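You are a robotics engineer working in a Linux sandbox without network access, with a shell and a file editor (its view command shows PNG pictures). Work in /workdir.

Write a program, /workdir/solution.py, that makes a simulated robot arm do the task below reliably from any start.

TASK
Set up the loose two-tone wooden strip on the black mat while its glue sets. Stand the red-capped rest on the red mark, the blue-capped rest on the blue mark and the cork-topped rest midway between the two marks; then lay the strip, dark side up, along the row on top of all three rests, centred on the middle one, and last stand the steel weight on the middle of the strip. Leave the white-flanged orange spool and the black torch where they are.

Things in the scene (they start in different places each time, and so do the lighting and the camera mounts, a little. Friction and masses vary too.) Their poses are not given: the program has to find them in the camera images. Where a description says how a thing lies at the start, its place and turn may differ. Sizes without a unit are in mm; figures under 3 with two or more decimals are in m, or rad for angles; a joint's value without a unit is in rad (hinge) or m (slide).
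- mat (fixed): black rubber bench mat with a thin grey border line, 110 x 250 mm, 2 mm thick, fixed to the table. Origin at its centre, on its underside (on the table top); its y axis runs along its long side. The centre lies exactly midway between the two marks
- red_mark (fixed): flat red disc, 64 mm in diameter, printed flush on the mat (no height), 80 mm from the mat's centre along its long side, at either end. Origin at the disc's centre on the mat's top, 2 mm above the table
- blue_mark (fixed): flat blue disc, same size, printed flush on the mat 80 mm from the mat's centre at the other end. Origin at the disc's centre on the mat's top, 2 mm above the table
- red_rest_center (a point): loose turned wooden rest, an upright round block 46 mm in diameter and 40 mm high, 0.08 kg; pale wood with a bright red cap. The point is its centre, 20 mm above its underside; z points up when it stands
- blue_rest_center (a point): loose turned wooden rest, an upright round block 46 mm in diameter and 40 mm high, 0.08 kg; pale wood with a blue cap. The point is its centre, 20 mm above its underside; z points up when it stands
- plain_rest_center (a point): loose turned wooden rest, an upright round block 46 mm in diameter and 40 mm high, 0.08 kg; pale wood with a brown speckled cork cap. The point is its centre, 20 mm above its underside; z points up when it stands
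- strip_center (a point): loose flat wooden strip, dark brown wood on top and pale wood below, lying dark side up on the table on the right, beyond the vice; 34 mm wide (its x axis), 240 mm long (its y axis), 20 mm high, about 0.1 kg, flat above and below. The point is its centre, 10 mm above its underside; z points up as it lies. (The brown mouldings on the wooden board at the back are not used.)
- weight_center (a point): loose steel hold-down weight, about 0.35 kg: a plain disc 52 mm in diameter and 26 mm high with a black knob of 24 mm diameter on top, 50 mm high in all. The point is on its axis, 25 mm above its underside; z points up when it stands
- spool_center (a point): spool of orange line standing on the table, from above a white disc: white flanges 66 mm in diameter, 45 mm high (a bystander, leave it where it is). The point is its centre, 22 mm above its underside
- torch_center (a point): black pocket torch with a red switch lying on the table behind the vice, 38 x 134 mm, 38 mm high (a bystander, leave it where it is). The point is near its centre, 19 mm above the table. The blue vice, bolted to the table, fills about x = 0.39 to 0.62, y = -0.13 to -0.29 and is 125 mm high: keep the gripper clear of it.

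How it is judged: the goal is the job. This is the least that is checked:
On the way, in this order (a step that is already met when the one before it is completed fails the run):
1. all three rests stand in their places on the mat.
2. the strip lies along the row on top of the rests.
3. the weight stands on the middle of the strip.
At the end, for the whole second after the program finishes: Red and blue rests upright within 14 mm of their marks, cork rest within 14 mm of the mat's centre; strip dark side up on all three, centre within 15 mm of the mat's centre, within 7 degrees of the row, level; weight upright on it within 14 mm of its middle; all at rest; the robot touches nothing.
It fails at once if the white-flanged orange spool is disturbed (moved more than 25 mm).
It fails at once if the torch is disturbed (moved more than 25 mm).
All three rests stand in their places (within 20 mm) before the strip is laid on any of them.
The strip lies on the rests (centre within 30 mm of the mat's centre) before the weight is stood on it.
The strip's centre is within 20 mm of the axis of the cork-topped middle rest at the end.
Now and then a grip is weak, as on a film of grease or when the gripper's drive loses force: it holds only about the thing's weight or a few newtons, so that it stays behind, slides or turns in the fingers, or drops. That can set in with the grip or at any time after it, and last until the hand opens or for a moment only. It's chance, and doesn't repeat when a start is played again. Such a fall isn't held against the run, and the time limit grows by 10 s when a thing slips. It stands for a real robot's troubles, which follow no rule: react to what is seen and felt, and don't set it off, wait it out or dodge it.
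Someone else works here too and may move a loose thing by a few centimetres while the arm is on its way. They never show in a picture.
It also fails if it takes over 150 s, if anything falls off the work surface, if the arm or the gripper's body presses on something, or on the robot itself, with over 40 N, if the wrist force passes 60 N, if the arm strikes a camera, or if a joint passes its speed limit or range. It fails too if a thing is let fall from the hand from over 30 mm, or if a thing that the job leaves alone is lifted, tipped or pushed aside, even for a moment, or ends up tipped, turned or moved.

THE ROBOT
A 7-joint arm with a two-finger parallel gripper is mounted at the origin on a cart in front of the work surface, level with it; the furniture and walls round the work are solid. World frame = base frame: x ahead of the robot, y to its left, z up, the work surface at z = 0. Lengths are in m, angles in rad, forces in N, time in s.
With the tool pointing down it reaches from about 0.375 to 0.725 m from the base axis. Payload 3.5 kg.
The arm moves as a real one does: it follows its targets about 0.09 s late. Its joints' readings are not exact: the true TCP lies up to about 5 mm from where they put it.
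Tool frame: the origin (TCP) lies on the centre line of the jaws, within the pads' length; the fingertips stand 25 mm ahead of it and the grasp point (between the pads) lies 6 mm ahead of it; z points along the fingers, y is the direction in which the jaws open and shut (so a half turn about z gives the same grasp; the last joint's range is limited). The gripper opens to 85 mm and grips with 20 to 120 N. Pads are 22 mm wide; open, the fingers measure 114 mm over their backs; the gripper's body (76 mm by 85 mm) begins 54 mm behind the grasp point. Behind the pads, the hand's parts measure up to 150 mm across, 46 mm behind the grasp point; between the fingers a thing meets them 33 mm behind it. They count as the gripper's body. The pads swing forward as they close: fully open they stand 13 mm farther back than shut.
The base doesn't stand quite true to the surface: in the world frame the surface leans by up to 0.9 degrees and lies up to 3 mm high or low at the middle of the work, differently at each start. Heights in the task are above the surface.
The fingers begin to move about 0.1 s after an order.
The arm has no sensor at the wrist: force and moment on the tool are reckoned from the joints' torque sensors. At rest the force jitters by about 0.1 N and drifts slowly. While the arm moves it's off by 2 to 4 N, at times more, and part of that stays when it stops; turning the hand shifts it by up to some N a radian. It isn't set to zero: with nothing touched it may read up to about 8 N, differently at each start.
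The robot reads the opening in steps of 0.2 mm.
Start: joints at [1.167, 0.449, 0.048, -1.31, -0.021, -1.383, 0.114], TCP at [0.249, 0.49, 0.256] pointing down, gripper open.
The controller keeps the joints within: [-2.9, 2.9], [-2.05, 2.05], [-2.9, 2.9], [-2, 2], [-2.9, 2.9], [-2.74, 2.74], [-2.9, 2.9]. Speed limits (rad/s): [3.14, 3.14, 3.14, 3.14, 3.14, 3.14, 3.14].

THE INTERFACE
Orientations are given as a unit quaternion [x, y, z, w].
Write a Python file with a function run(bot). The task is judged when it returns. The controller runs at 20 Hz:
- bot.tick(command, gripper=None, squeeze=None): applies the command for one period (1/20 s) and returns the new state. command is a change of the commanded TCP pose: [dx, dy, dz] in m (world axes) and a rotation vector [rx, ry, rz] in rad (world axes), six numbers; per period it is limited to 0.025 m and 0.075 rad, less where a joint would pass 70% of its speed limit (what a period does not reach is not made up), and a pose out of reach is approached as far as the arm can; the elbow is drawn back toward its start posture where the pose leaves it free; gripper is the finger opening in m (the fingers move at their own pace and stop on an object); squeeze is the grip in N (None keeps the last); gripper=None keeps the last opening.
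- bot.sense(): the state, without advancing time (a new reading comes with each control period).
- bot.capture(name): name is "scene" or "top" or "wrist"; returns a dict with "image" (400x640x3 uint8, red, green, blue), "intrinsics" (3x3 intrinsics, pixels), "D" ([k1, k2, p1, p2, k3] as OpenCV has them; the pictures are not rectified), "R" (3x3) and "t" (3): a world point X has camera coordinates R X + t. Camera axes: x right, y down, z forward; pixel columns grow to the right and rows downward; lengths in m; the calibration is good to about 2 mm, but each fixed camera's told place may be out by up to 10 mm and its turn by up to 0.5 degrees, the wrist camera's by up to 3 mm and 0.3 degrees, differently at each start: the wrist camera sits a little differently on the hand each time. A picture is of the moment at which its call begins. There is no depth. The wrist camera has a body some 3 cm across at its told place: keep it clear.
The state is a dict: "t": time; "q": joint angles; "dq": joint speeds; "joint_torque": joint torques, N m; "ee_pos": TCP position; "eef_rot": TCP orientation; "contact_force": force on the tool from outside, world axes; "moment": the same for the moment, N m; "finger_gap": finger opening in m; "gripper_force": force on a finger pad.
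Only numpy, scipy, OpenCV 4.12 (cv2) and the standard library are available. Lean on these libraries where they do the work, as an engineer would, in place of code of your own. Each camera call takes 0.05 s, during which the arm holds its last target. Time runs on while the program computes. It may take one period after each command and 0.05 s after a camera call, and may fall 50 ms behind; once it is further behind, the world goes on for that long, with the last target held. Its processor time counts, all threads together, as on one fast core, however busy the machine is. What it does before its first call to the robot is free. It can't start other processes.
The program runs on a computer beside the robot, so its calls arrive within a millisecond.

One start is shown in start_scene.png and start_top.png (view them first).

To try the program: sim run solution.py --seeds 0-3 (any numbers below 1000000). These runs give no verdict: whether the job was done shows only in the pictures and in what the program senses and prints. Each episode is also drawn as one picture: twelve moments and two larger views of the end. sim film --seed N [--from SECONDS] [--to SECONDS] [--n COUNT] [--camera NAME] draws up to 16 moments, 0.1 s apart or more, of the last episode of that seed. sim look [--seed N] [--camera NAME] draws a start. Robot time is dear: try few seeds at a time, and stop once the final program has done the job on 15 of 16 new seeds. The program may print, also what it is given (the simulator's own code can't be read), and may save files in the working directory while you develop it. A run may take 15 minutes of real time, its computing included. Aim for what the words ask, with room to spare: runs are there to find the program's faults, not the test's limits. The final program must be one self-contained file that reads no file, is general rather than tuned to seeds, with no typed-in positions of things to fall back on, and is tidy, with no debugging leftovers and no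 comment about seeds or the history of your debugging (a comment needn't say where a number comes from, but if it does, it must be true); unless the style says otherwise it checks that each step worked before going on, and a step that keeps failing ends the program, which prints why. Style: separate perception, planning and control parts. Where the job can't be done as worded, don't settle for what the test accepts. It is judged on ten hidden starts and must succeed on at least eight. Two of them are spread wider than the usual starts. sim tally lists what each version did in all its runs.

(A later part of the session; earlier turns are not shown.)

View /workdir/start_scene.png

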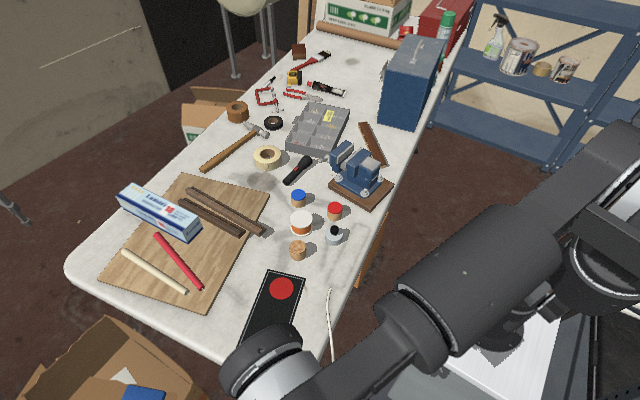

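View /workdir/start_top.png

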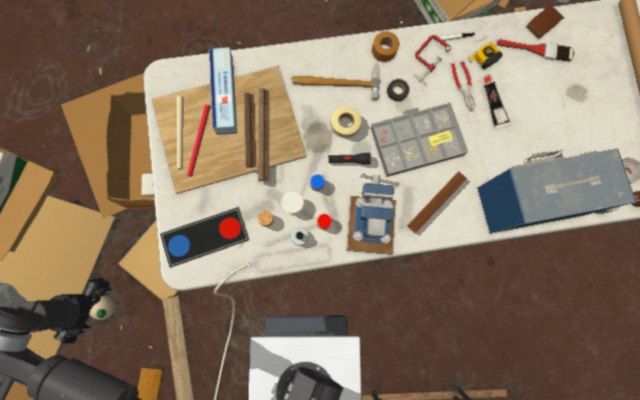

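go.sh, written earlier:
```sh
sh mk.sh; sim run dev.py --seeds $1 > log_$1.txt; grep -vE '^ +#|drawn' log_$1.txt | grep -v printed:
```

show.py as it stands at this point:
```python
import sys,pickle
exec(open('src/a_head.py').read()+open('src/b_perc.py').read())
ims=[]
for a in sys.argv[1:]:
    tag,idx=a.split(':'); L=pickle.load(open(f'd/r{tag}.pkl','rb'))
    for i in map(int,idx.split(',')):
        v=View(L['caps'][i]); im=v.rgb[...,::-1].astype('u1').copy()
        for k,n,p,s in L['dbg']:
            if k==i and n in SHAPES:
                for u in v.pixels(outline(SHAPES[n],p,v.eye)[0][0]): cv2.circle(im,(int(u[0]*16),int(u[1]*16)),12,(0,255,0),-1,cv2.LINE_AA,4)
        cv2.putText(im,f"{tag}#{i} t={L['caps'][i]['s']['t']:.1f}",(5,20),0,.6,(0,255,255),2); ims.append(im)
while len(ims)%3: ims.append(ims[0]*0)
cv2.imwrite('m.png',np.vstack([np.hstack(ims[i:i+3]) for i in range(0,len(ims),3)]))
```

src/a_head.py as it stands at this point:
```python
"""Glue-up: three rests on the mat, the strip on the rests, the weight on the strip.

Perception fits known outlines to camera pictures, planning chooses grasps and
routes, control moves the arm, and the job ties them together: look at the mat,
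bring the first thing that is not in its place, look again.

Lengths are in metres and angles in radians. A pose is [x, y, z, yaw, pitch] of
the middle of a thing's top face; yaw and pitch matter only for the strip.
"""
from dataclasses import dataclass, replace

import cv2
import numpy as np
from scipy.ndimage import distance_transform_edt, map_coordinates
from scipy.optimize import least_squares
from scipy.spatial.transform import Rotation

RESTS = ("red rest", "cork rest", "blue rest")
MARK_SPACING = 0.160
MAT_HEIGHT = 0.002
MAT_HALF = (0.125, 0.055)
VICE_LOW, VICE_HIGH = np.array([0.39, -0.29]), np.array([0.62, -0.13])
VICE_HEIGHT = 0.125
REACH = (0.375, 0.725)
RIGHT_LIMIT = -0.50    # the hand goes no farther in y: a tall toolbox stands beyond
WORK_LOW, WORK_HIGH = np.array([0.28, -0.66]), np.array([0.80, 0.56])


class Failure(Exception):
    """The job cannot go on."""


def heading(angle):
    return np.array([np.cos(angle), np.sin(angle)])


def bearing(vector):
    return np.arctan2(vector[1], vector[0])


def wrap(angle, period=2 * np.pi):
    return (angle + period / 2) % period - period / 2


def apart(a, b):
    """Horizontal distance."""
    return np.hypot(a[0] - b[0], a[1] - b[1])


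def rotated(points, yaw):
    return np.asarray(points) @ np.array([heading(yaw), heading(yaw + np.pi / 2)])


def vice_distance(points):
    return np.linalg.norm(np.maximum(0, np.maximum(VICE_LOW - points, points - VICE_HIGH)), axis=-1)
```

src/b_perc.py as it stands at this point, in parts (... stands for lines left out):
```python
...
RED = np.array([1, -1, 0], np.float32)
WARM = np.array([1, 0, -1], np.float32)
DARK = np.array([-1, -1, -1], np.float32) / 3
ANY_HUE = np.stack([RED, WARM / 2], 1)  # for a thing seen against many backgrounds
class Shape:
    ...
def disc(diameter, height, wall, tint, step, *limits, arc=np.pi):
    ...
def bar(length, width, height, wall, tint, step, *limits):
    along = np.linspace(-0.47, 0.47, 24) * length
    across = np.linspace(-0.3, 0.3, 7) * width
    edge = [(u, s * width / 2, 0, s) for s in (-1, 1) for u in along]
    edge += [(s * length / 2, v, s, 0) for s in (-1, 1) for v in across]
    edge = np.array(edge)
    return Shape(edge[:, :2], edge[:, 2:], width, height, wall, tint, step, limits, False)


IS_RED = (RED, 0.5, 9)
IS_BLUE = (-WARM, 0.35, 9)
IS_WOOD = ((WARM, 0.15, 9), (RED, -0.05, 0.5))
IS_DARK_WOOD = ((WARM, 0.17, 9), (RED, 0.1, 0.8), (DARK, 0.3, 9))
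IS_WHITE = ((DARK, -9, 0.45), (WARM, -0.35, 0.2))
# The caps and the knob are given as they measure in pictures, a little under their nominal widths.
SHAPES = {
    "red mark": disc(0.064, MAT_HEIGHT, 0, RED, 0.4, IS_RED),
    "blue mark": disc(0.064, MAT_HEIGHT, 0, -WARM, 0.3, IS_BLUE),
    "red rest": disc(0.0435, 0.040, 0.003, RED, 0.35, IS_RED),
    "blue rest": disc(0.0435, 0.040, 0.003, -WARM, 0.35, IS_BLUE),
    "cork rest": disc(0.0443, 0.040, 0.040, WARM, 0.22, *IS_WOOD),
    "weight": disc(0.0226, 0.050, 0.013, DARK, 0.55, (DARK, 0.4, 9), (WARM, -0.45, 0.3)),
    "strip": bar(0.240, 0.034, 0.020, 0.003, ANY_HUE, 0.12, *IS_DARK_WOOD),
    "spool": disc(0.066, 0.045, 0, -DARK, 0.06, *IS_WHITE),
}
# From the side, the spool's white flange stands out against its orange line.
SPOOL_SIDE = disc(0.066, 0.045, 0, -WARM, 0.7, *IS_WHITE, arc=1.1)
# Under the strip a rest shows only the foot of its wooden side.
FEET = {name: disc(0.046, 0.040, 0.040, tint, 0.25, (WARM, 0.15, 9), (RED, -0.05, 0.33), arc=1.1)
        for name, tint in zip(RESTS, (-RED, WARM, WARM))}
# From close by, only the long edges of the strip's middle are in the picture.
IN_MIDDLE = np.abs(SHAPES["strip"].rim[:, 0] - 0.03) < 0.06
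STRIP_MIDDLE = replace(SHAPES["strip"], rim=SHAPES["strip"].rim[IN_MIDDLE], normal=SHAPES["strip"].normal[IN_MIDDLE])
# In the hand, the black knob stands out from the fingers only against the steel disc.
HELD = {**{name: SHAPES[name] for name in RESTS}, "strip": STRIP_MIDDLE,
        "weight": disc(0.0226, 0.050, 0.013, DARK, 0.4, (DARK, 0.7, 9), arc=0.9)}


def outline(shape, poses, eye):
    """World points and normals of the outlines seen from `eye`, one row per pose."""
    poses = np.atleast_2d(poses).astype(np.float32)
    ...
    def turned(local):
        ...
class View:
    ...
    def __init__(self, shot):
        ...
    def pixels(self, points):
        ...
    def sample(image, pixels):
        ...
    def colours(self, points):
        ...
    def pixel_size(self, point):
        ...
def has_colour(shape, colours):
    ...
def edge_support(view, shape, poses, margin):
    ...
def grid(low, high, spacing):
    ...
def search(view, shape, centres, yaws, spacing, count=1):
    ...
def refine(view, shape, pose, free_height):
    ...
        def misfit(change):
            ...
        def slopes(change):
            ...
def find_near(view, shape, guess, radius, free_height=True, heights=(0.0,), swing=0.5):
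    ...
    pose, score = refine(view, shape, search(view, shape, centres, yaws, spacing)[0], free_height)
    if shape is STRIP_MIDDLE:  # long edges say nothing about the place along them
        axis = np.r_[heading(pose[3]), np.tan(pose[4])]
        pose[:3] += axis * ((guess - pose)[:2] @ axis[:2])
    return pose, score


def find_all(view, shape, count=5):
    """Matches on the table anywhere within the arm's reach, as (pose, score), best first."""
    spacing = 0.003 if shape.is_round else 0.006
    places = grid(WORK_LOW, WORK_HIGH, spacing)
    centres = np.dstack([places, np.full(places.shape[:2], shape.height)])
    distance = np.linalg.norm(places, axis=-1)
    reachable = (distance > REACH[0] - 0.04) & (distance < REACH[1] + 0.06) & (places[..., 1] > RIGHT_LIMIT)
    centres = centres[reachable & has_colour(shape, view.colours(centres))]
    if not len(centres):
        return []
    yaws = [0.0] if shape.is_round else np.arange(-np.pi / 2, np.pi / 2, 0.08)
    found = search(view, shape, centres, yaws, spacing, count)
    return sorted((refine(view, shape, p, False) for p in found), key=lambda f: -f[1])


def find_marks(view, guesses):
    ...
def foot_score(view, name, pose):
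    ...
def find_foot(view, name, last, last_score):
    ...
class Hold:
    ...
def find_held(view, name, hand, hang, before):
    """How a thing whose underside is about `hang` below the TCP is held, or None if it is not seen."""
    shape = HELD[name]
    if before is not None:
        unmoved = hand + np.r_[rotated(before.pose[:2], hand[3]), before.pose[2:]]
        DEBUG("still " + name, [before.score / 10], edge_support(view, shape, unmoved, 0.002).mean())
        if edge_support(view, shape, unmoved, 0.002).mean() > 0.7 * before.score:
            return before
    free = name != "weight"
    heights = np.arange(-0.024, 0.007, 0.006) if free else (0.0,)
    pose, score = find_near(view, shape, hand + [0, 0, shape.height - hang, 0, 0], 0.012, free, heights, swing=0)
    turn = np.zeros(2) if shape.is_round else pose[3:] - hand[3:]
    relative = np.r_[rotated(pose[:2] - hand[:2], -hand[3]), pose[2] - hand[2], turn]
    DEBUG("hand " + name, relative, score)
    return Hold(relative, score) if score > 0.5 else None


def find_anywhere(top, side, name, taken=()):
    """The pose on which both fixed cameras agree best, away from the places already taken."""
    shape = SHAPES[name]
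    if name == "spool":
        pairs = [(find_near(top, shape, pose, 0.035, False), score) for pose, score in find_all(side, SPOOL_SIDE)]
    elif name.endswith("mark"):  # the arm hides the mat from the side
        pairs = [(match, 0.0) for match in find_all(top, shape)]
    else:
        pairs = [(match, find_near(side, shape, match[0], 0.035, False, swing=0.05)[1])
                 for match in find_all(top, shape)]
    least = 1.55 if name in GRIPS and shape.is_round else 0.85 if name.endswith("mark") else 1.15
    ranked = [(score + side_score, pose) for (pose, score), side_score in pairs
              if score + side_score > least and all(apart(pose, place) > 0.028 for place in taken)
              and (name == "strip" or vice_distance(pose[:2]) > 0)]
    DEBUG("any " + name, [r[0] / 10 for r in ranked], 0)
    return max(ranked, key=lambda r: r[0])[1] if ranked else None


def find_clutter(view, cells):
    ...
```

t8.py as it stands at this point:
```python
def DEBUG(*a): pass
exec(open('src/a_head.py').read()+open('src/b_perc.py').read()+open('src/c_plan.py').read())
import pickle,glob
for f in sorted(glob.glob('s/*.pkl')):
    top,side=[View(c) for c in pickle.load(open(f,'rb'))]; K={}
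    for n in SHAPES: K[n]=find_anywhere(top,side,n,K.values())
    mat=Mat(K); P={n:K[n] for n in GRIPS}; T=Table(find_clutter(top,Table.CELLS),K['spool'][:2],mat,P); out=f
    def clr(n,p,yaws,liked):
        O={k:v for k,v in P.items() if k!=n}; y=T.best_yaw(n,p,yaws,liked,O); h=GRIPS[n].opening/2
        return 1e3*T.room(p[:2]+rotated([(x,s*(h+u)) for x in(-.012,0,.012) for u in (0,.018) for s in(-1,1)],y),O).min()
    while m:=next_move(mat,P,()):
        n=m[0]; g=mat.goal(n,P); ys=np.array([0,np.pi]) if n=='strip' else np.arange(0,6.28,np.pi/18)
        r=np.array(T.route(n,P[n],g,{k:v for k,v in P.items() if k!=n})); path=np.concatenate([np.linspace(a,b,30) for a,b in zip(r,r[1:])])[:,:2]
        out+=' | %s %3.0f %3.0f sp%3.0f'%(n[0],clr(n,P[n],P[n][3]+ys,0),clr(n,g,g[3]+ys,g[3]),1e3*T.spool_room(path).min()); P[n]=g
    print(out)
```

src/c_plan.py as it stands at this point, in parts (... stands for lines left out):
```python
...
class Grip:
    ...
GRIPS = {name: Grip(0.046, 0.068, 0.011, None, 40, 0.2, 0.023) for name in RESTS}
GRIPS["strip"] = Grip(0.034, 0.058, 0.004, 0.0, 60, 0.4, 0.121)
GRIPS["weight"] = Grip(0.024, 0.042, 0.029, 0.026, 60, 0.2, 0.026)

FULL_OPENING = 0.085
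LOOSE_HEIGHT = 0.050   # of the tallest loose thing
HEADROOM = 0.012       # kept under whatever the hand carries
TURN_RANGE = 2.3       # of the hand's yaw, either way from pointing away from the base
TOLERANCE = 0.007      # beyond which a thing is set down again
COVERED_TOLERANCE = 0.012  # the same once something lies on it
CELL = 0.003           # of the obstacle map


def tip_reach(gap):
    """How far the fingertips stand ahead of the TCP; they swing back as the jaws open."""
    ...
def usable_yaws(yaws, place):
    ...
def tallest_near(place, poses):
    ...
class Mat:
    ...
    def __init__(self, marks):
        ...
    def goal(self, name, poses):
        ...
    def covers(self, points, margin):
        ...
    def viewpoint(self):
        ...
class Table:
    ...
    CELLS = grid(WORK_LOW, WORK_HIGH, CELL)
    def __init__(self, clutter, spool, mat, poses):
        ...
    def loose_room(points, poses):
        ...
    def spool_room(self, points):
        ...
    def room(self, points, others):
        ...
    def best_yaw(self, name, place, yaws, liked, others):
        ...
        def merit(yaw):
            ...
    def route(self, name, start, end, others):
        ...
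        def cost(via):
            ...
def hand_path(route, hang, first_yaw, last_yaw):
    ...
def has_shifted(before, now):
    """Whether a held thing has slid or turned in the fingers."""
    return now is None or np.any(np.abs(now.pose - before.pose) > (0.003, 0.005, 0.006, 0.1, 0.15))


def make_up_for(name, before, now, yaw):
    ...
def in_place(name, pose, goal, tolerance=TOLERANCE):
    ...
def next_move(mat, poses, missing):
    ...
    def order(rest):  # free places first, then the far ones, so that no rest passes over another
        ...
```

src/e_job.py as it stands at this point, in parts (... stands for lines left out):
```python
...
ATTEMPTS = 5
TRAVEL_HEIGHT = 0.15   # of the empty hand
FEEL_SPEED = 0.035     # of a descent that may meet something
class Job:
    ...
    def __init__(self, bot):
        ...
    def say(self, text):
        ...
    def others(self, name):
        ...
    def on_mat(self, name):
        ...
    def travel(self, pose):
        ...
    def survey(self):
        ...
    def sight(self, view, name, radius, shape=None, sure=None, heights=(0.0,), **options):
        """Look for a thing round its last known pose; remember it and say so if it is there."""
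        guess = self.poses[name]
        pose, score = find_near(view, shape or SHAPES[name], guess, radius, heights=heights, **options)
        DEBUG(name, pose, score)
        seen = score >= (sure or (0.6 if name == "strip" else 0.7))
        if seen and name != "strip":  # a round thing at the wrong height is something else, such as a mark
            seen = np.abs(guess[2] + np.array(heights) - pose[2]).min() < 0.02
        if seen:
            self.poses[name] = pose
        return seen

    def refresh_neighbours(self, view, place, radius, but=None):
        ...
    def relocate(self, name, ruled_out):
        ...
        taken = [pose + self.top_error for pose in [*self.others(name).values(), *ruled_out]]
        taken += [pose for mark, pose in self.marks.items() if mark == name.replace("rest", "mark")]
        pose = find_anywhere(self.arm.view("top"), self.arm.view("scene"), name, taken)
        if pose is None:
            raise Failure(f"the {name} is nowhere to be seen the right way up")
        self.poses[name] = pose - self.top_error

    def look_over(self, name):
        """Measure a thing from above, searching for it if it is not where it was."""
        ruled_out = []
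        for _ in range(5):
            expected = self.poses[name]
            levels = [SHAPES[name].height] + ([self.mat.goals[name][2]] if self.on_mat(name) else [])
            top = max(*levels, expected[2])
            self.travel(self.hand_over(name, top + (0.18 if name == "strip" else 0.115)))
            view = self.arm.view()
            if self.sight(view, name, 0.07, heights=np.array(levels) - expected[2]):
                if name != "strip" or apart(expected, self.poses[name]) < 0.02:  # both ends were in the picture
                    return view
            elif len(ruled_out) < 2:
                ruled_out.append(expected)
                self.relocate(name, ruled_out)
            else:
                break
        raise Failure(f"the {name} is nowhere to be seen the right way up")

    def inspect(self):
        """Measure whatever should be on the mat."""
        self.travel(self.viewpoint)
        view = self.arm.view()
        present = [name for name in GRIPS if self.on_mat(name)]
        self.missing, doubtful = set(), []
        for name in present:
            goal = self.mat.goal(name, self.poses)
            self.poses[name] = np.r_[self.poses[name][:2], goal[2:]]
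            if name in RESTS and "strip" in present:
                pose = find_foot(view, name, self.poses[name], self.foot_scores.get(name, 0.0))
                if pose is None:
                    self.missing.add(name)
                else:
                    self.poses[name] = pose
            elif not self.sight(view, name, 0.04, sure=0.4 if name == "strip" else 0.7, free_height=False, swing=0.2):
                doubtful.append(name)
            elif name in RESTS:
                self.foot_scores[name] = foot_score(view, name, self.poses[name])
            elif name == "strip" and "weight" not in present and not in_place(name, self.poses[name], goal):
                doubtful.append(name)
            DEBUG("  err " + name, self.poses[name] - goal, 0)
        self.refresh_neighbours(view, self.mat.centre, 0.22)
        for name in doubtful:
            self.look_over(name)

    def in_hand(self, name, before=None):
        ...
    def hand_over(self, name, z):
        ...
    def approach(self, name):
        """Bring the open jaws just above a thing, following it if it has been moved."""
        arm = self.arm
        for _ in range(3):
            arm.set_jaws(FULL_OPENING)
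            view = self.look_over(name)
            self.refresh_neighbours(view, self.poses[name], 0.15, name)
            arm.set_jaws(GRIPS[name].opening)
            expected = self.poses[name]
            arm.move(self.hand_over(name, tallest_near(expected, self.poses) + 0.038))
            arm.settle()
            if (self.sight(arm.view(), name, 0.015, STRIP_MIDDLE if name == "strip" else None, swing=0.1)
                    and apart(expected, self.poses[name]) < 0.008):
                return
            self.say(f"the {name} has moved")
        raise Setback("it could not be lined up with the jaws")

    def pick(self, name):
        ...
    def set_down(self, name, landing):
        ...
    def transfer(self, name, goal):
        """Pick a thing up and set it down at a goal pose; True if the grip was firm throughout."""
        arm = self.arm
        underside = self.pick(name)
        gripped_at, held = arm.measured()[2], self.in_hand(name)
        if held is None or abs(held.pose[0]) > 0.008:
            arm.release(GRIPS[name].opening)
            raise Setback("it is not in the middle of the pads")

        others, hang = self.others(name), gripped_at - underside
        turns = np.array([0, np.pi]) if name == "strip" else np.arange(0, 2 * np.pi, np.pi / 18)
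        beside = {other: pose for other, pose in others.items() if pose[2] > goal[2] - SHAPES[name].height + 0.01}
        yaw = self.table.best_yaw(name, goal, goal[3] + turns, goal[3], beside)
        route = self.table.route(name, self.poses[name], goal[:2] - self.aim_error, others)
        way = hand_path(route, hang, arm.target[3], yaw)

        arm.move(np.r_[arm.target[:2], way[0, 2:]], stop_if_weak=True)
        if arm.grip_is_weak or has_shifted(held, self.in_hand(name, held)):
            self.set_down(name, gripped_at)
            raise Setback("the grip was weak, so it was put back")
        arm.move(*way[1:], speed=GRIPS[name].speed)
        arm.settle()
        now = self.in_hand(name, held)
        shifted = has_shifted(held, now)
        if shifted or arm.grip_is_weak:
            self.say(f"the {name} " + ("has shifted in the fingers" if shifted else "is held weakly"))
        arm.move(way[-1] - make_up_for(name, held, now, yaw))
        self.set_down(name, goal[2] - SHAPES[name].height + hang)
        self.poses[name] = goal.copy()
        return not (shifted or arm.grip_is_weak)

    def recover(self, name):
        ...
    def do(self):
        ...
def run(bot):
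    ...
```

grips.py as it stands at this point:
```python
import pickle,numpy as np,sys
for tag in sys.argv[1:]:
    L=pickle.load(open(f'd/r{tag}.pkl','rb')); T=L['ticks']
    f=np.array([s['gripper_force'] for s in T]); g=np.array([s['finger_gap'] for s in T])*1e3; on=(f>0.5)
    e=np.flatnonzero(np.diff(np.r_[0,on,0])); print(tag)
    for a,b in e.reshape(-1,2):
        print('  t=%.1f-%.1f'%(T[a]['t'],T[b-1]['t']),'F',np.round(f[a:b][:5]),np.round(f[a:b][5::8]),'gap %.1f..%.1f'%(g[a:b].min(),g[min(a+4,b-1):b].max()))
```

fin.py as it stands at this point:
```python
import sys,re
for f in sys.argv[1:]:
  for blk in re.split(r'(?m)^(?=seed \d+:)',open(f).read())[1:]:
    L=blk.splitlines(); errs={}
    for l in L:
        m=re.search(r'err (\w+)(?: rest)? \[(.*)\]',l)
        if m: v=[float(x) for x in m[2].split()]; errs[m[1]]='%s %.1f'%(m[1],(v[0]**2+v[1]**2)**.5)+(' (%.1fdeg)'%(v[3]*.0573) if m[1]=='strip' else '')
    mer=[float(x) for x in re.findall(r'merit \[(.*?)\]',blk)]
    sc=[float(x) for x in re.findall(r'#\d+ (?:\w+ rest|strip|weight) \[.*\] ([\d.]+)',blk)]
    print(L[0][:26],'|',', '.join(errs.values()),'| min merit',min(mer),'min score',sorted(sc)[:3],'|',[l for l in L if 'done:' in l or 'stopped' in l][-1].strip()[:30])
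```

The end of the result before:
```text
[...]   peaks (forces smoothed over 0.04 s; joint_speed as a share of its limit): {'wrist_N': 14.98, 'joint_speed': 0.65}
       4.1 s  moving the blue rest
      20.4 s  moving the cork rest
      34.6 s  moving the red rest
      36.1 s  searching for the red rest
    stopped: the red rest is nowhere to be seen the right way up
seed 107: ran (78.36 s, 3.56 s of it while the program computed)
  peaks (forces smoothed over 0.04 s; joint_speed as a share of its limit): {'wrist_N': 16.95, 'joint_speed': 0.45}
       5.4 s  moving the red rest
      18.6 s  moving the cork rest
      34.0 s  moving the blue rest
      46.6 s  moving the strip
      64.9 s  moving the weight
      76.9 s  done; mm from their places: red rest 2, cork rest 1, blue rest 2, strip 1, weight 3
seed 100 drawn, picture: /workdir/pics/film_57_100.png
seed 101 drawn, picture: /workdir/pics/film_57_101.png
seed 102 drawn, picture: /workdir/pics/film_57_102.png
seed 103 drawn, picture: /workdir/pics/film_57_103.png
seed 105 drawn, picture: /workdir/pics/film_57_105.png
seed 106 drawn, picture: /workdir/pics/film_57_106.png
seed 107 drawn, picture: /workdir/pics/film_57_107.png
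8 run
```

```bash
cd /workdir; sim run dev.py --seeds 104 | tail -12; sim run dev.py --seeds 106 > log_106.txt; grep -E 'tag|red rest|any' log_106.txt
```

View /workdir/pics/film_57_106.png

View /workdir/pics/film_57_101.png

```text
  printed:
    tag 6976
              #1 any red mark [100.] 0.00
              #1 any blue mark [100.] 0.00
              #1 any red rest [200.] 0.00
              #1 any blue rest [200.] 0.00
              #1 any cork rest [200.] 0.00
              #1 any weight [200.  168.  171.3 170. ] 0.00
              #1 any strip [190.3 158.1 153.2] 0.00
              #1 any spool [] 0.00
    stopped: the spool is not to be seen
1 run
    tag 4440
              #1 any red mark [100.] 0.00
              #1 any blue mark [100.] 0.00
              #1 any red rest [200.] 0.00
              #1 any blue rest [200.] 0.00
              #1 any cork rest [200.] 0.00
              #1 any weight [200.  183.5 173.4 167.1] 0.00
              #1 any strip [200.] 0.00
              #1 any spool [175.] 0.00
              #3 red rest [454.5  84.2  40.    0.    0. ] 0.60
              #6 red rest [454.5  84.2  40.    0.    0. ] 0.65
              #12 red rest [453.3  83.9  40.    0.    0. ] 0.62
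      40.5 s  moving the red rest
              #18 red rest [453.7  83.3  40.5   0.    0. ] 0.68
      42.0 s  searching for the red rest
              #20 any red rest [] 0.00
    stopped: the red rest is nowhere to be seen the right way up
```

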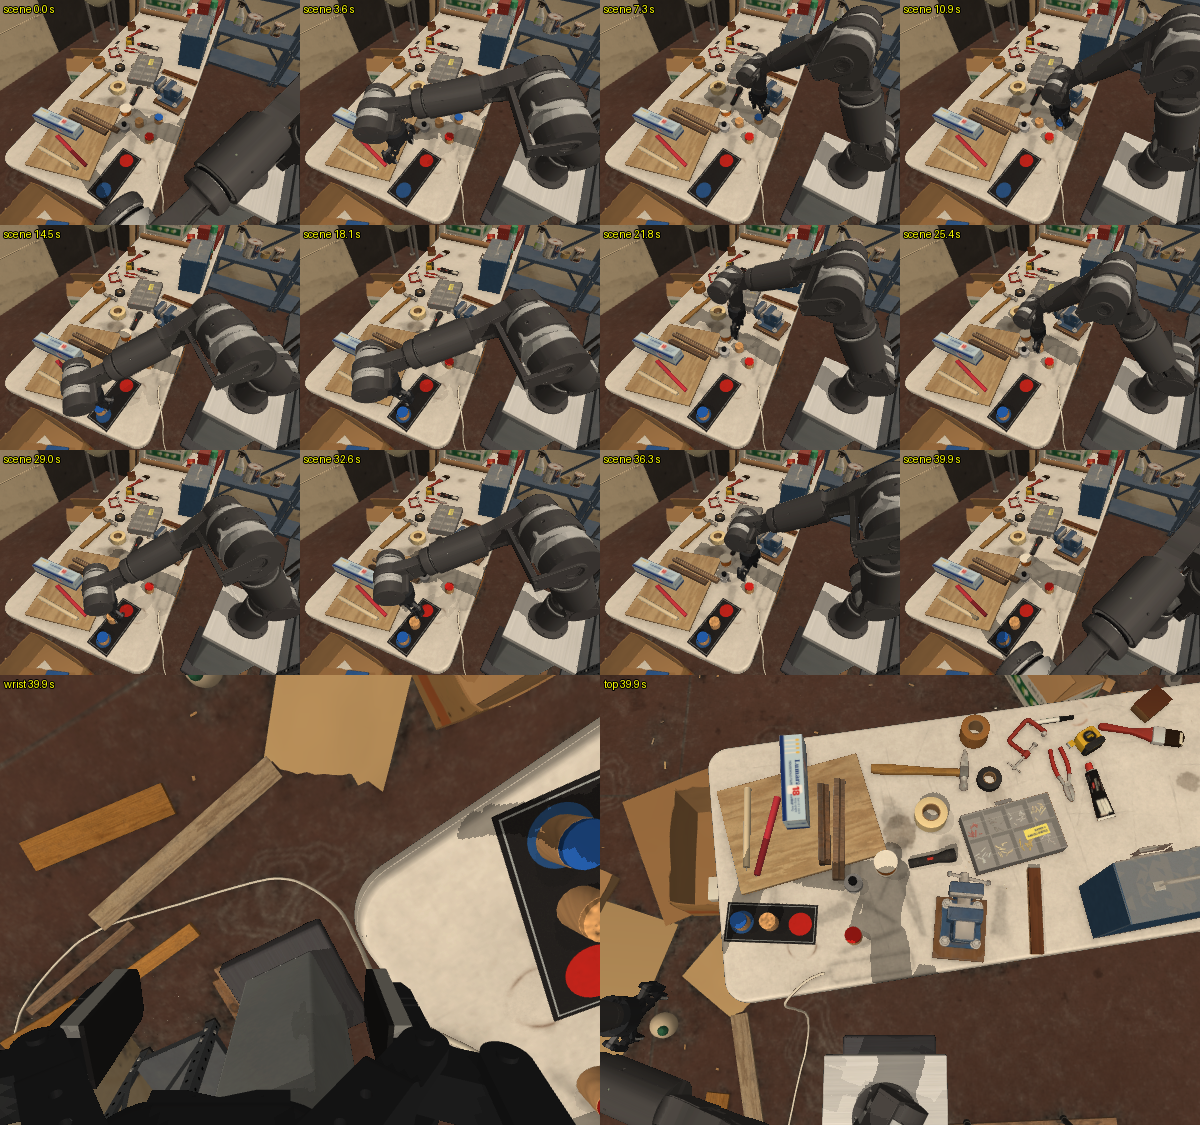

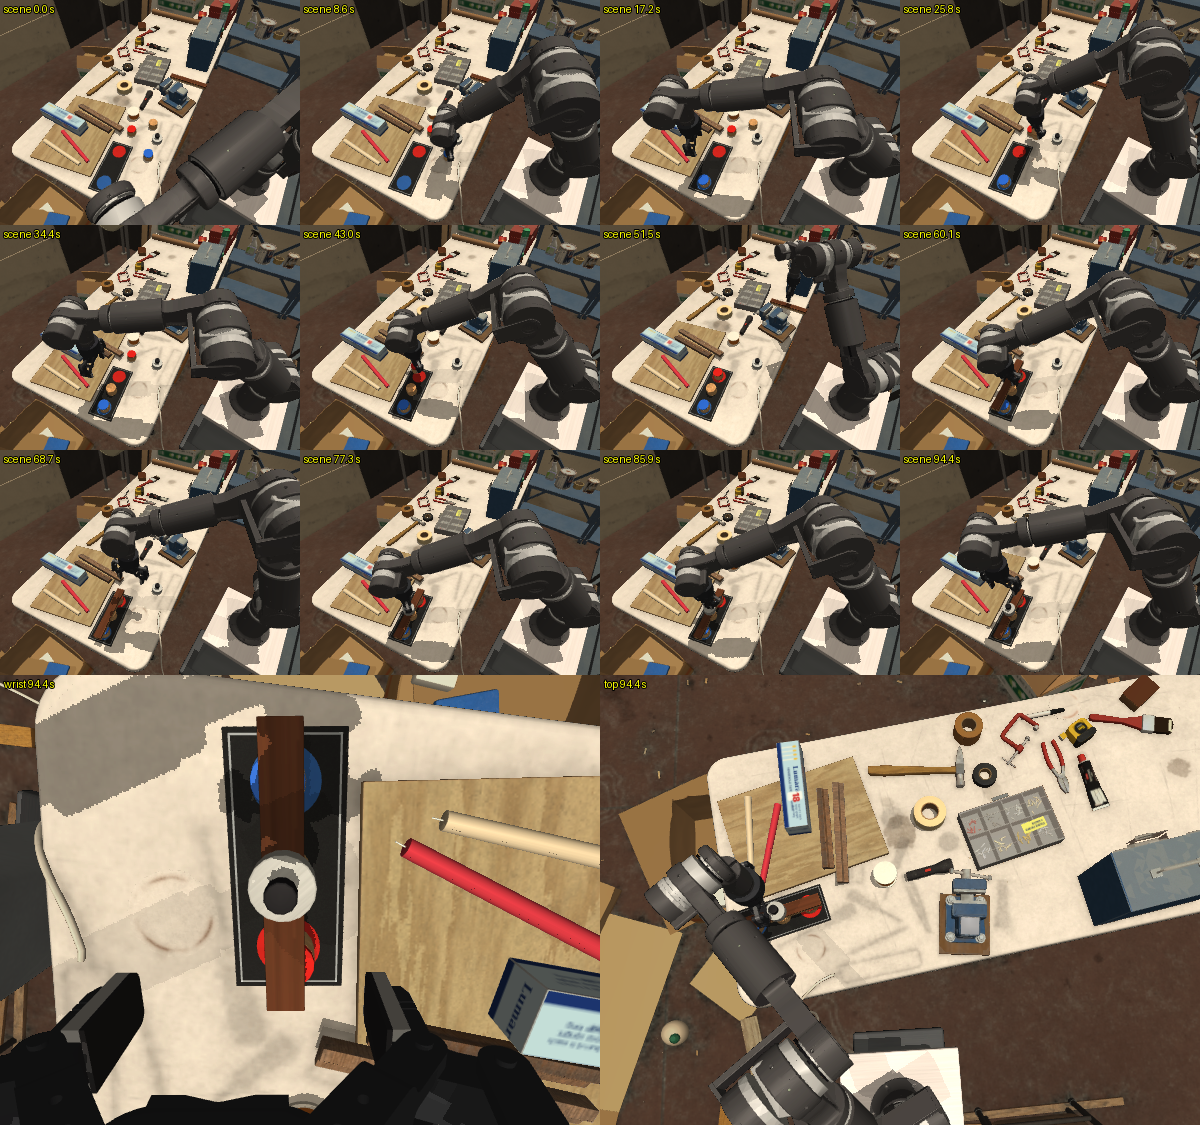

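```bash
cd /workdir; python3 show.py 4440:3,18,20 6976:0,1; cat > t9.py <<'E'
def DEBUG(*a): pass
exec(open('src/a_head.py').read()+open('src/b_perc.py').read())
import pickle
np.set_printoptions(precision=2,suppress=True,linewidth=200)
L=pickle.load(open('d/r4440.pkl','rb')); v=View(L['caps'][18]); p=np.array([.4537,.0833,.0405,0,0]); S=SHAPES['red rest']
P,N=outline(S,p,v.eye); print((v.colours(P-.002*N)@RED)[0,::2]);print((v.colours(P+.002*N)@RED)[0,::2]); print(v.sample(v.rgb,v.pixels(P-.002*N))[0,::5])
L=pickle.load(open('d/r6976.pkl','rb')); top,side=map(View,L['caps'][:2])
for p,s in find_all(side,SPOOL_SIDE): print(p,s,find_near(top,SHAPES['spool'],p,.035,False))
for p,s in find_all(top,SHAPES['spool']): print(p,s,find_near(side,SPOOL_SIDE,p,.035,False))
E
python3 t9.py
```

View /workdir/m.png

```text
[0.43 0.44 0.46 0.54 0.67 0.76 0.83 0.82 0.81 0.81 0.81 0.8  0.77 0.76 0.74 0.64 0.52 0.43 0.41 0.42]
[0.03 0.03 0.03 0.03 0.02 0.03 0.03 0.1  0.19 0.2  0.2  0.19 0.18 0.03 0.01 0.01 0.02 0.02 0.04 0.03]
[[190.02 115.69 107.38]
 [189.53 107.56  99.06]
 [187.29  78.73  72.72]
 [186.91  74.44  70.73]
 [184.71  75.1   69.61]
 [187.4   79.66  73.3 ]
 [188.62  91.7   84.2 ]
 [189.48 118.08 109.47]]
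[0.54 0.04 0.05 0.   0.  ] 0.36957535 (array([0.55, 0.01, 0.05, 0.  , 0.  ]), np.float32(0.48372227))
[ 0.5  -0.39  0.04  0.    0.  ] 0.32789508 (array([ 0.47, -0.38,  0.05,  0.  ,  0.  ]), np.float32(0.35645851))
[ 0.56 -0.44  0.05  0.    0.  ] 0.31788784 (array([ 0.59, -0.48,  0.04,  0.  ,  0.  ]), np.float32(0.42715368))
[ 0.4  -0.27  0.04  0.    0.  ] 0.29929906 (array([ 0.41, -0.29,  0.04,  0.  ,  0.  ]), np.float32(0.7858506))
[ 0.45 -0.35  0.05  0.    0.  ] 0.2501982 (array([ 0.41, -0.32,  0.05,  0.  ,  0.  ]), np.float32(0.45272627))
[ 0.65 -0.2   0.05  0.    0.  ] 0.92840356 (array([ 0.65, -0.22,  0.05,  0.  ,  0.  ]), np.float32(0.016077936))
[ 0.7  -0.11  0.05  0.    0.  ] 0.8686056 (array([ 0.69, -0.1 ,  0.05,  0.  ,  0.  ]), np.float32(0.22704697))
[0.47 0.03 0.04 0.   0.  ] 0.78636104 (array([0.5 , 0.03, 0.05, 0.  , 0.  ]), np.float32(0.35739768))
[ 0.68 -0.32  0.04  0.    0.  ] 0.73514944 (array([ 0.71, -0.34,  0.04,  0.  ,  0.  ]), np.float32(0.028622057))
[ 0.46 -0.2   0.04  0.    0.  ] 0.7 (array([ 0.45, -0.24,  0.04,  0.  ,  0.  ]), np.float32(0.15230706))
```

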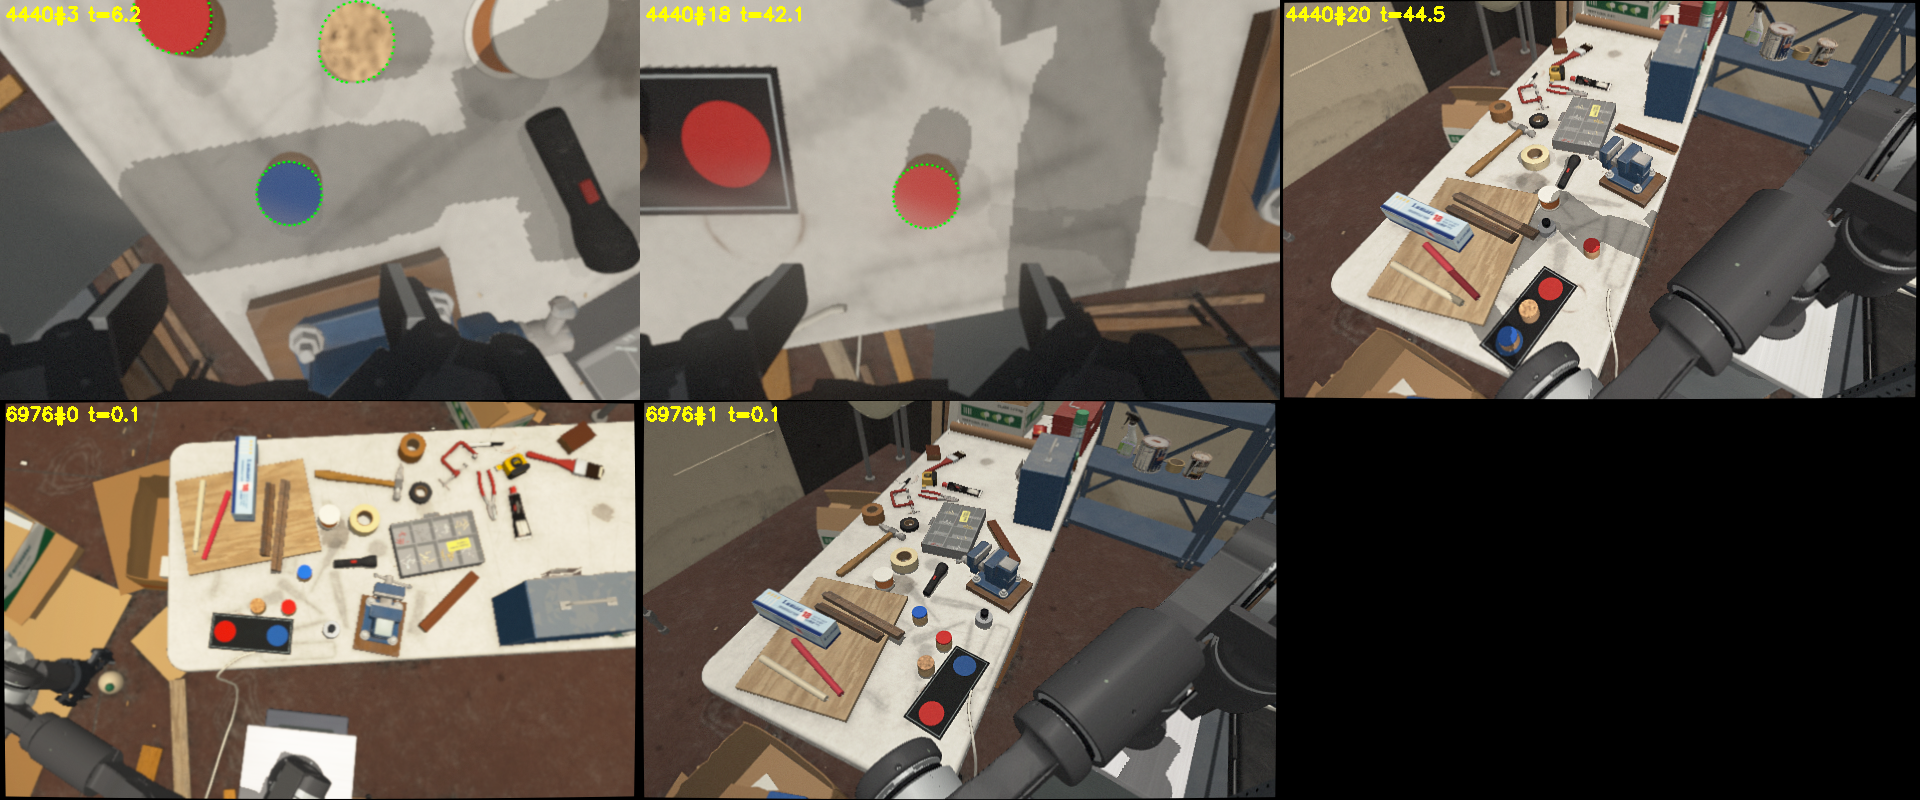

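```bash
cd /workdir; python3 - <<'E'
def rep(s,a,b):
    assert a in s,a
    return s.replace(a,b)
s=open('src/a_head.py').read()
s=rep(s,"np.array([0.80, 0.56])","np.array([0.90, 0.56])")
open('src/a_head.py','w').write(s)
s=open('src/b_perc.py').read()
s=rep(s,"IS_RED = (RED, 0.5, 9)","IS_RED = (RED, 0.3, 9)"); s=rep(s,"(-WARM, 0.35, 9)","(-WARM, 0.2, 9)")
s=rep(s,"0, RED, 0.4, IS_RED","0, RED, 0.3, IS_RED"); s=rep(s,"0.003, RED, 0.35,","0.003, RED, 0.28,"); s=rep(s,"0.003, -WARM, 0.35,","0.003, -WARM, 0.28,")
s=rep(s,"DARK, 0.55, (DARK, 0.4, 9)","DARK, 0.45, (DARK, 0.35, 9)"); s=rep(s,"DARK, 0.4, (DARK, 0.7, 9)","DARK, 0.3, (DARK, 0.5, 9)")
s=rep(s,"def find_all(view, shape, count=5):\n    \"\"\"Matches on the table anywhere within the arm's reach,","def find_all(view, shape, farthest=REACH[1] + 0.06):\n    \"\"\"Matches on the table up to a distance from the base,")
s=rep(s,"(distance < REACH[1] + 0.06)","(distance < farthest)"); s=rep(s,"yaws, spacing, count)\n    return sorted","yaws, spacing, 5)\n    return sorted")
s=rep(s,'''        pairs = [(find_near(top, shape, pose, 0.035, False), score) for pose, score in find_all(side, SPOOL_SIDE)]
''','''        pairs = [(find_near(top, shape, pose, 0.035, False), score)
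                 for pose, score in find_all(side, SPOOL_SIDE, WORK_HIGH[0])]
        least = 0.0  # only an obstacle, so the best guess will do
''')
s=rep(s,'''        pairs = [(match, 0.0) for match in find_all(top, shape)]
''','''        pairs = [(match, 0.0) for match in find_all(top, shape)]
        least = 0.7
''')
s=rep(s,'''    least = 1.55 if name in GRIPS and shape.is_round else 0.85 if name.endswith("mark") else 1.15
''','''        least = 1.45 if shape.is_round else 1.15
''')
s=rep(s,"if score > 0.5 else None","if score > 0.45 else None")
open('src/b_perc.py','w').write(s)

s=open('src/c_plan.py').read()
s=rep(s,"TOLERANCE = 0.007 ","TOLERANCE = 0.008 ")
s=rep(s,'''    """Whether a held thing has slid or turned in the fingers."""
''','''    """Whether a held thing has been seen to slide or turn in the fingers."""
    if before is None:
        return False
''')
open('src/c_plan.py','w').write(s)

s=open('src/e_job.py').read()
s=rep(s,"if held is None or abs(held.pose[0]) > 0.008:","if held is not None and abs(held.pose[0]) > 0.008:")
a=s.index('    def look_over('); b=s.index('    def inspect(')
s=s[:a]+'''    def sight_from_above(self, name):
        """The picture in which a thing was found near its last pose, or None."""
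        for aside in (0.0, 0.07, 0.0):  # a second viewpoint, in case glare or a shadow hides it
            expected = self.poses[name]
            levels = [SHAPES[name].height] + ([self.mat.goals[name][2]] if self.on_mat(name) else [])
            pose = self.hand_over(name, max(*levels, expected[2]) + (0.18 if name == "strip" else 0.115))
            sideways = heading(pose[3] + np.pi / 2)
            pose[:2] += aside * sideways * np.sign(sideways @ (self.mat.centre[:2] - pose[:2]) + 1e-9)
            self.travel(pose)
            view = self.arm.view()
            if self.sight(view, name, 0.07, heights=np.array(levels) - expected[2]):
                if name != "strip" or apart(expected, self.poses[name]) < 0.02:  # both ends were in the picture
                    return view
        return None

    def look_over(self, name):
        """Measure a thing from above, searching for it if it is not where it was."""
        ruled_out = []
        while (view := self.sight_from_above(name)) is None:
            if len(ruled_out) == 2:
                raise Failure(f"the {name} is nowhere to be seen the right way up")
            ruled_out.append(self.poses[name])
            self.relocate(name, ruled_out)
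        return view

'''+s[b:]
s=rep(s,'''        for aside in (0.0, 0.07, 0.0):  # a second viewpoint, in case glare or a shadow hides it
''','''        misses = 0
        for _ in range(4):
''')
s=rep(s,'''            sideways = heading(pose[3] + np.pi / 2)
            pose[:2] += aside * sideways * np.sign(sideways @ (self.mat.centre[:2] - pose[:2]) + 1e-9)
''','''            if misses:  # glare may hide it in one part of the picture: step aside, toward the mat
                sideways = heading(pose[3] + np.pi / 2)
                pose[:2] += sideways * np.copysign(0.07, sideways @ (self.mat.centre[:2] - pose[:2]))
''')
s=rep(s,'''            if self.sight(view, name, 0.07, heights=np.array(levels) - expected[2]):
                if name != "strip" or apart(expected, self.poses[name]) < 0.02:  # both ends were in the picture
                    return view
        return None''','''            if not self.sight(view, name, 0.07, heights=np.array(levels) - expected[2]):
                misses += 1
                if misses == 2:
                    break
            elif name != "strip" or apart(expected, self.poses[name]) < 0.02:  # both ends were in the picture
                return view
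        return None''')
a=s.index('        for _ in range(3):\n            arm.set_jaws(FULL'); b=s.index('    def pick(')
s=s[:a]+'''        previous = None
        for _ in range(3):
            arm.set_jaws(FULL_OPENING)
            view = self.look_over(name)
            from_above = self.poses[name]
            self.refresh_neighbours(view, from_above, 0.15, name)
            arm.set_jaws(GRIPS[name].opening)
            arm.move(self.hand_over(name, tallest_near(from_above, self.poses) + 0.038))
            arm.settle()
            seen = self.sight(arm.view(), name, 0.015, STRIP_MIDDLE if name == "strip" else None, swing=0.1)
            if seen and apart(from_above, self.poses[name]) < 0.008:
                return
            if previous is not None and apart(previous, from_above) < 0.004:  # two looks from above agree
                self.poses[name] = from_above
                return
            self.say(f"the {name} may have been moved")
            previous = from_above
        raise Setback("it could not be lined up with the jaws")

'''+s[b:]
s=rep(s,"(0.6 if name == \"strip\" else 0.7))","(0.6 if name == \"strip\" else 0.65))")
open('src/e_job.py','w').write(s)
E
cp d/r6976.pkl /tmp/a.pkl; python3 - <<'E'
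import pickle,glob
for f in glob.glob('/workdir/d/r*.pkl'):
    L=pickle.load(open(f,'rb')); pickle.dump(L['caps'][:2],open('/workdir/s/'+f.split('/r')[-1],'wb'))
E
cat > t10.py <<'E'
DB=[]
def DEBUG(n,p,s): DB.append(sorted(p)[::-1])
exec(open('src/a_head.py').read()+open('src/b_perc.py').read()+open('src/c_plan.py').read())
import pickle,glob,collections
np.set_printoptions(precision=2,suppress=True,linewidth=200)
for f in sorted(glob.glob('s/*.pkl')):
    top,side=[View(c) for c in pickle.load(open(f,'rb'))]; K={}; out=f.ljust(12)
    for n in SHAPES:
        K[n]=find_anywhere(top,side,n,K.values()); out+=' %s %-9s'%(n[0]+n[-4],'/'.join('%.2f'%(10*x) for x in DB[-1][:2]))
    print(out,K['spool'][:2],'%.3f'%apart(K['red mark'],K['blue mark']))
R=collections.defaultdict(list)
for tag in (18754,29428,30577,21722,25251,82,5600,18675,4440):
    L=pickle.load(open(f'd/r{tag}.pkl','rb'))
    for k,n,p,s in L['dbg']:
        c=L['caps'][k]
        if n in GRIPS and s>.5 and apart(c['s']['ee_pos'],p)<.03 and c['s']['ee_pos'][2]-p[2]>.1:
            u=View(c).pixels(p[:3]); Y,X=np.mgrid[:400,:640]; row=[]
            for al in (0,.3,.45):
                a=(al*np.exp(-((X-u[0])**2+(Y-u[1])**2)/2/50**2))[...,None]
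                q,sc=find_near(View(dict(c,image=(c['image']*(1-a)+205*a).astype('u1'))),SHAPES[n],p+[.01,.01,0,0,0],.05); row+=[sc,1e3*apart(p,q)]
            R[n].append(row)
for n,r in R.items(): r=np.array(r); print(n,len(r),'min score',r[:,::2].min(0),'median',np.median(r[:,::2],0),'max err',r[:,1::2].max(0))
E
OMP_NUM_THREADS=1 python3 t10.py; sh go.sh 101; grep -E 'strip|weight' log_101.txt | tail -32
```

```text
s/11345.pkl  rm 1.00      bm 1.00      rr 2.00      br 2.00      cr 2.00      wi 2.00/1.86 st 1.91      sp 1.57/0.98 [ 0.66 -0.01] 0.160
s/15402.pkl  rm 1.00      bm 1.00      rr 2.00      br 2.00      cr 2.00      wi 2.00/1.75 st 1.99      sp 1.69/1.08 [ 0.64 -0.02] 0.159
s/17306.pkl  rm 1.00      bm 1.00      rr 2.00/1.49 br 2.00      cr 2.00      wi 2.00/1.71 st 2.00      sp 1.69/1.20 [ 0.64 -0.02] 0.158
s/18675.pkl  rm 1.00      bm 1.00      rr 2.00      br 2.00      cr 2.00      wi 2.00/1.85 st 2.00/2.00 sp 1.65/1.07 [ 0.63 -0.02] 0.159
s/18754.pkl  rm 1.00      bm 1.00      rr 2.00      br 2.00      cr 2.00      wi 2.00/1.66 st 1.81      sp 1.52/1.03 [ 0.7  -0.14] 0.160
s/19087.pkl  rm 1.00      bm 1.00      rr 2.00      br 2.00      cr 2.00      wi 2.00/1.76 st 1.95      sp 1.66/1.14 [ 0.69 -0.08] 0.159
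s/2038.pkl   rm 1.00      bm 1.00      rr 2.00      br 2.00      cr 2.00      wi 2.00/1.80 st 1.99      sp 1.62/1.12 [ 0.67 -0.01] 0.161
s/20402.pkl  rm 1.00      bm 1.00      rr 2.00      br 2.00      cr 2.00/1.54 wi 2.00/1.72 st 1.74/1.49 sp 1.57/0.94 [0.65 0.  ] 0.159
s/21722.pkl  rm 1.00      bm 1.00      rr 2.00      br 2.00      cr 2.00      wi 2.00/1.75 st 2.00      sp 1.71/1.18 [0.64 0.02] 0.161
s/21910.pkl  rm 1.00      bm 1.00      rr 2.00      br 2.00      cr 2.00      wi 2.00/1.69 st 2.00      sp 1.68/1.20 [0.54 0.11] 0.160
s/21925.pkl  rm 1.00      bm 1.00      rr 2.00/1.47 br 2.00      cr 2.00      wi 2.00/1.80 st 2.00      sp 1.58/1.14 [0.66 0.01] 0.160
s/25251.pkl  rm 1.00      bm 1.00      rr 2.00      br 2.00      cr 1.99      wi 2.00/1.72 st 1.86      sp 1.50/1.11 [ 0.66 -0.  ] 0.159
s/26796.pkl  rm 1.00      bm 1.00      rr 2.00/1.51 br 2.00      cr 2.00      wi 2.00/1.82 st 2.00      sp 1.56/1.14 [0.62 0.  ] 0.159
s/29132.pkl  rm 1.00      bm 1.00      rr 2.00      br 2.00      cr 2.00      wi 2.00/1.74 st 2.00      sp 1.72/1.17 [0.65 0.01] 0.158
s/29428.pkl  rm 1.00      bm 1.00      rr 2.00      br 2.00      cr 2.00      wi 2.00/1.79 st 2.00      sp 1.67/1.04 [ 0.64 -0.02] 0.159
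s/30577.pkl  rm 1.00      bm 1.00      rr 2.00      br 2.00      cr 2.00      wi 2.00/1.80 st 2.00/1.71 sp 1.63/0.92 [0.61 0.01] 0.159
s/33053.pkl  rm 1.00      bm 1.00      rr 2.00      br 2.00      cr 2.00      wi 2.00/1.75 st 1.99      sp 1.45/0.94 [ 0.72 -0.05] 0.161
s/35045.pkl  rm 1.00      bm 1.00      rr 2.00      br 2.00      cr 2.00      wi 2.00/1.75 st 2.00      sp 1.67/1.17 [ 0.72 -0.05] 0.161
s/36404.pkl  rm 1.00      bm 1.00      rr 2.00      br 2.00      cr 1.86      wi 2.00/1.62 st 1.98/1.98 sp 1.43/0.94 [ 0.67 -0.  ] 0.161
s/41278.pkl  rm 1.00      bm 1.00      rr 2.00      br 2.00      cr 1.92      wi 2.00/1.73 st 1.89      sp 1.73/1.02 [0.65 0.01] 0.159
s/42196.pkl  rm 1.00      bm 1.00      rr 2.00      br 2.00      cr 2.00      wi 2.00/1.67 st 2.00      sp 1.73/1.18 [0.56 0.09] 0.160
s/4440.pkl   rm 1.00      bm 1.00      rr 2.00      br 2.00      cr 2.00      wi 2.00/1.89 st 2.00      sp 1.75/1.13 [ 0.66 -0.01] 0.160
s/44967.pkl  rm 1.00      bm 1.00      rr 2.00      br 2.00      cr 2.00      wi 2.00/1.74 st 1.99      sp 1.70/1.21 [ 0.65 -0.02] 0.159
s/5600.pkl   rm 1.00      bm 1.00      rr 2.00      br 2.00      cr 2.00      wi 2.00/1.80 st 2.00/1.97 sp 1.34/1.22 [ 0.62 -0.01] 0.160
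s/5835.pkl   rm 1.00      bm 1.00      rr 2.00      br 2.00      cr 2.00      wi 2.00/1.80 st 2.00/1.15 sp 1.71/1.21 [ 0.67 -0.02] 0.160
s/6976.pkl   rm 1.00      bm 1.00      rr 2.00/1.50 br 2.00      cr 2.00      wi 2.00/1.76 st 1.90/1.58 sp 1.69/0.81 [ 0.79 -0.01] 0.159
s/7049.pkl   rm 1.00      bm 1.00      rr 2.00      br 2.00      cr 2.00      wi 2.00/1.73 st 2.00/1.65 sp 1.54/1.08 [0.64 0.01] 0.160
s/82.pkl     rm 1.00      bm 1.00      rr 2.00      br 2.00      cr 2.00      wi 2.00/1.68 st 1.94      sp 1.57/1.21 [0.63 0.02] 0.160
blue rest 11 min score [1.   0.97 0.87] median [1. 1. 1.] max err [0.01 0.06 0.11]
cork rest 11 min score [0.98 0.59 0.14] median [1.   0.98 0.69] max err [1.39 1.47 7.07]
red rest 10 min score [1.   0.77 0.52] median [1. 1. 1.] max err [0.14 0.1  0.73]
strip 11 min score [0.83 0.74 0.61] median [0.99 0.95 0.81] max err [3.19 3.17 4.32]
weight 9 min score [1.   0.56 0.18] median [1.   1.   0.89] max err [ 0.07  1.75 76.49]
seed 101: ran (85.19 s, 2.69 s of it while the program computed)
  peaks (forces smoothed over 0.04 s; joint_speed as a share of its limit): {'wrist_N': 17.86, 'joint_speed': 0.49}
    tag 46581
       3.8 s  moving the blue rest
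      17.9 s  moving the cork rest
      34.5 s  moving the red rest
      42.5 s  the red rest is held weakly
      47.3 s  moving the strip
      65.5 s  moving the weight
      72.5 s  weight: the grip was weak, so it was put back
      73.1 s  moving the weight
      83.6 s  done; mm from their places: red rest 3, cork rest 2, blue rest 5, strip 3, weight 4
1 run
              #1 any weight [200.  181.8 159.9 170.9] 0.00
              #1 any strip [199.8] 0.00
              #3 weight [405.   52.9  50.    0.    0. ] 0.57
              #9 weight [434.3  63.1  50.    0.    0. ] 1.00
              #15 weight [437.1  65.3  50.    0.    0. ] 1.00
      47.3 s  moving the strip
              #21 strip [ 504.3 -405.9   21.3  149.5   56.3] 1.00
              #22 strip [ 504.4 -406.1   19.3  150.    33.4] 1.00
              #23 hand strip [  0.   -0.9 -11.8   1.3  11.6] 0.83
              #24 still strip [83.3] 1.00
              #25 still strip [83.3] 1.00
              #26 strip [ 526.4  300.5   56.4 1838.3    0. ] 0.95
              #26   err strip [ -0.2   2.1  -0.  -11.8   0. ] 0.00
      65.5 s  moving the weight
              #27 weight [430.6  64.7  42.9   0.    0. ] 1.00
              #28 weight [432.   64.9  45.2   0.    0. ] 1.00
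              #29 hand weight [ 1.5 -1.3 -3.7  0.   0. ] 1.00
      72.5 s  weight: the grip was weak, so it was put back
      73.1 s  moving the weight
              #30 weight [431.5  63.6  42.4   0.    0. ] 1.00
              #31 weight [433.   63.8  45.4   0.    0. ] 1.00
              #32 hand weight [ 1.5 -1.3 -3.7  0.   0. ] 1.00
              #33 still weight [100.] 1.00
              #34 still weight [100.] 1.00
              #35 strip [ 526.9  300.9   56.4 1841.9    0. ] 0.84
              #35   err strip [ 0.3  2.5 -0.  -8.3  0. ] 0.00
              #35 weight [531.  301.7 106.4   0.    0. ] 1.00
              #35   err weight [    4.1     0.8    -0.  -1850.2     0. ] 0.00
      83.6 s  done; mm from their places: red rest 3, cork rest 2, blue rest 5, strip 3, weight 4
```

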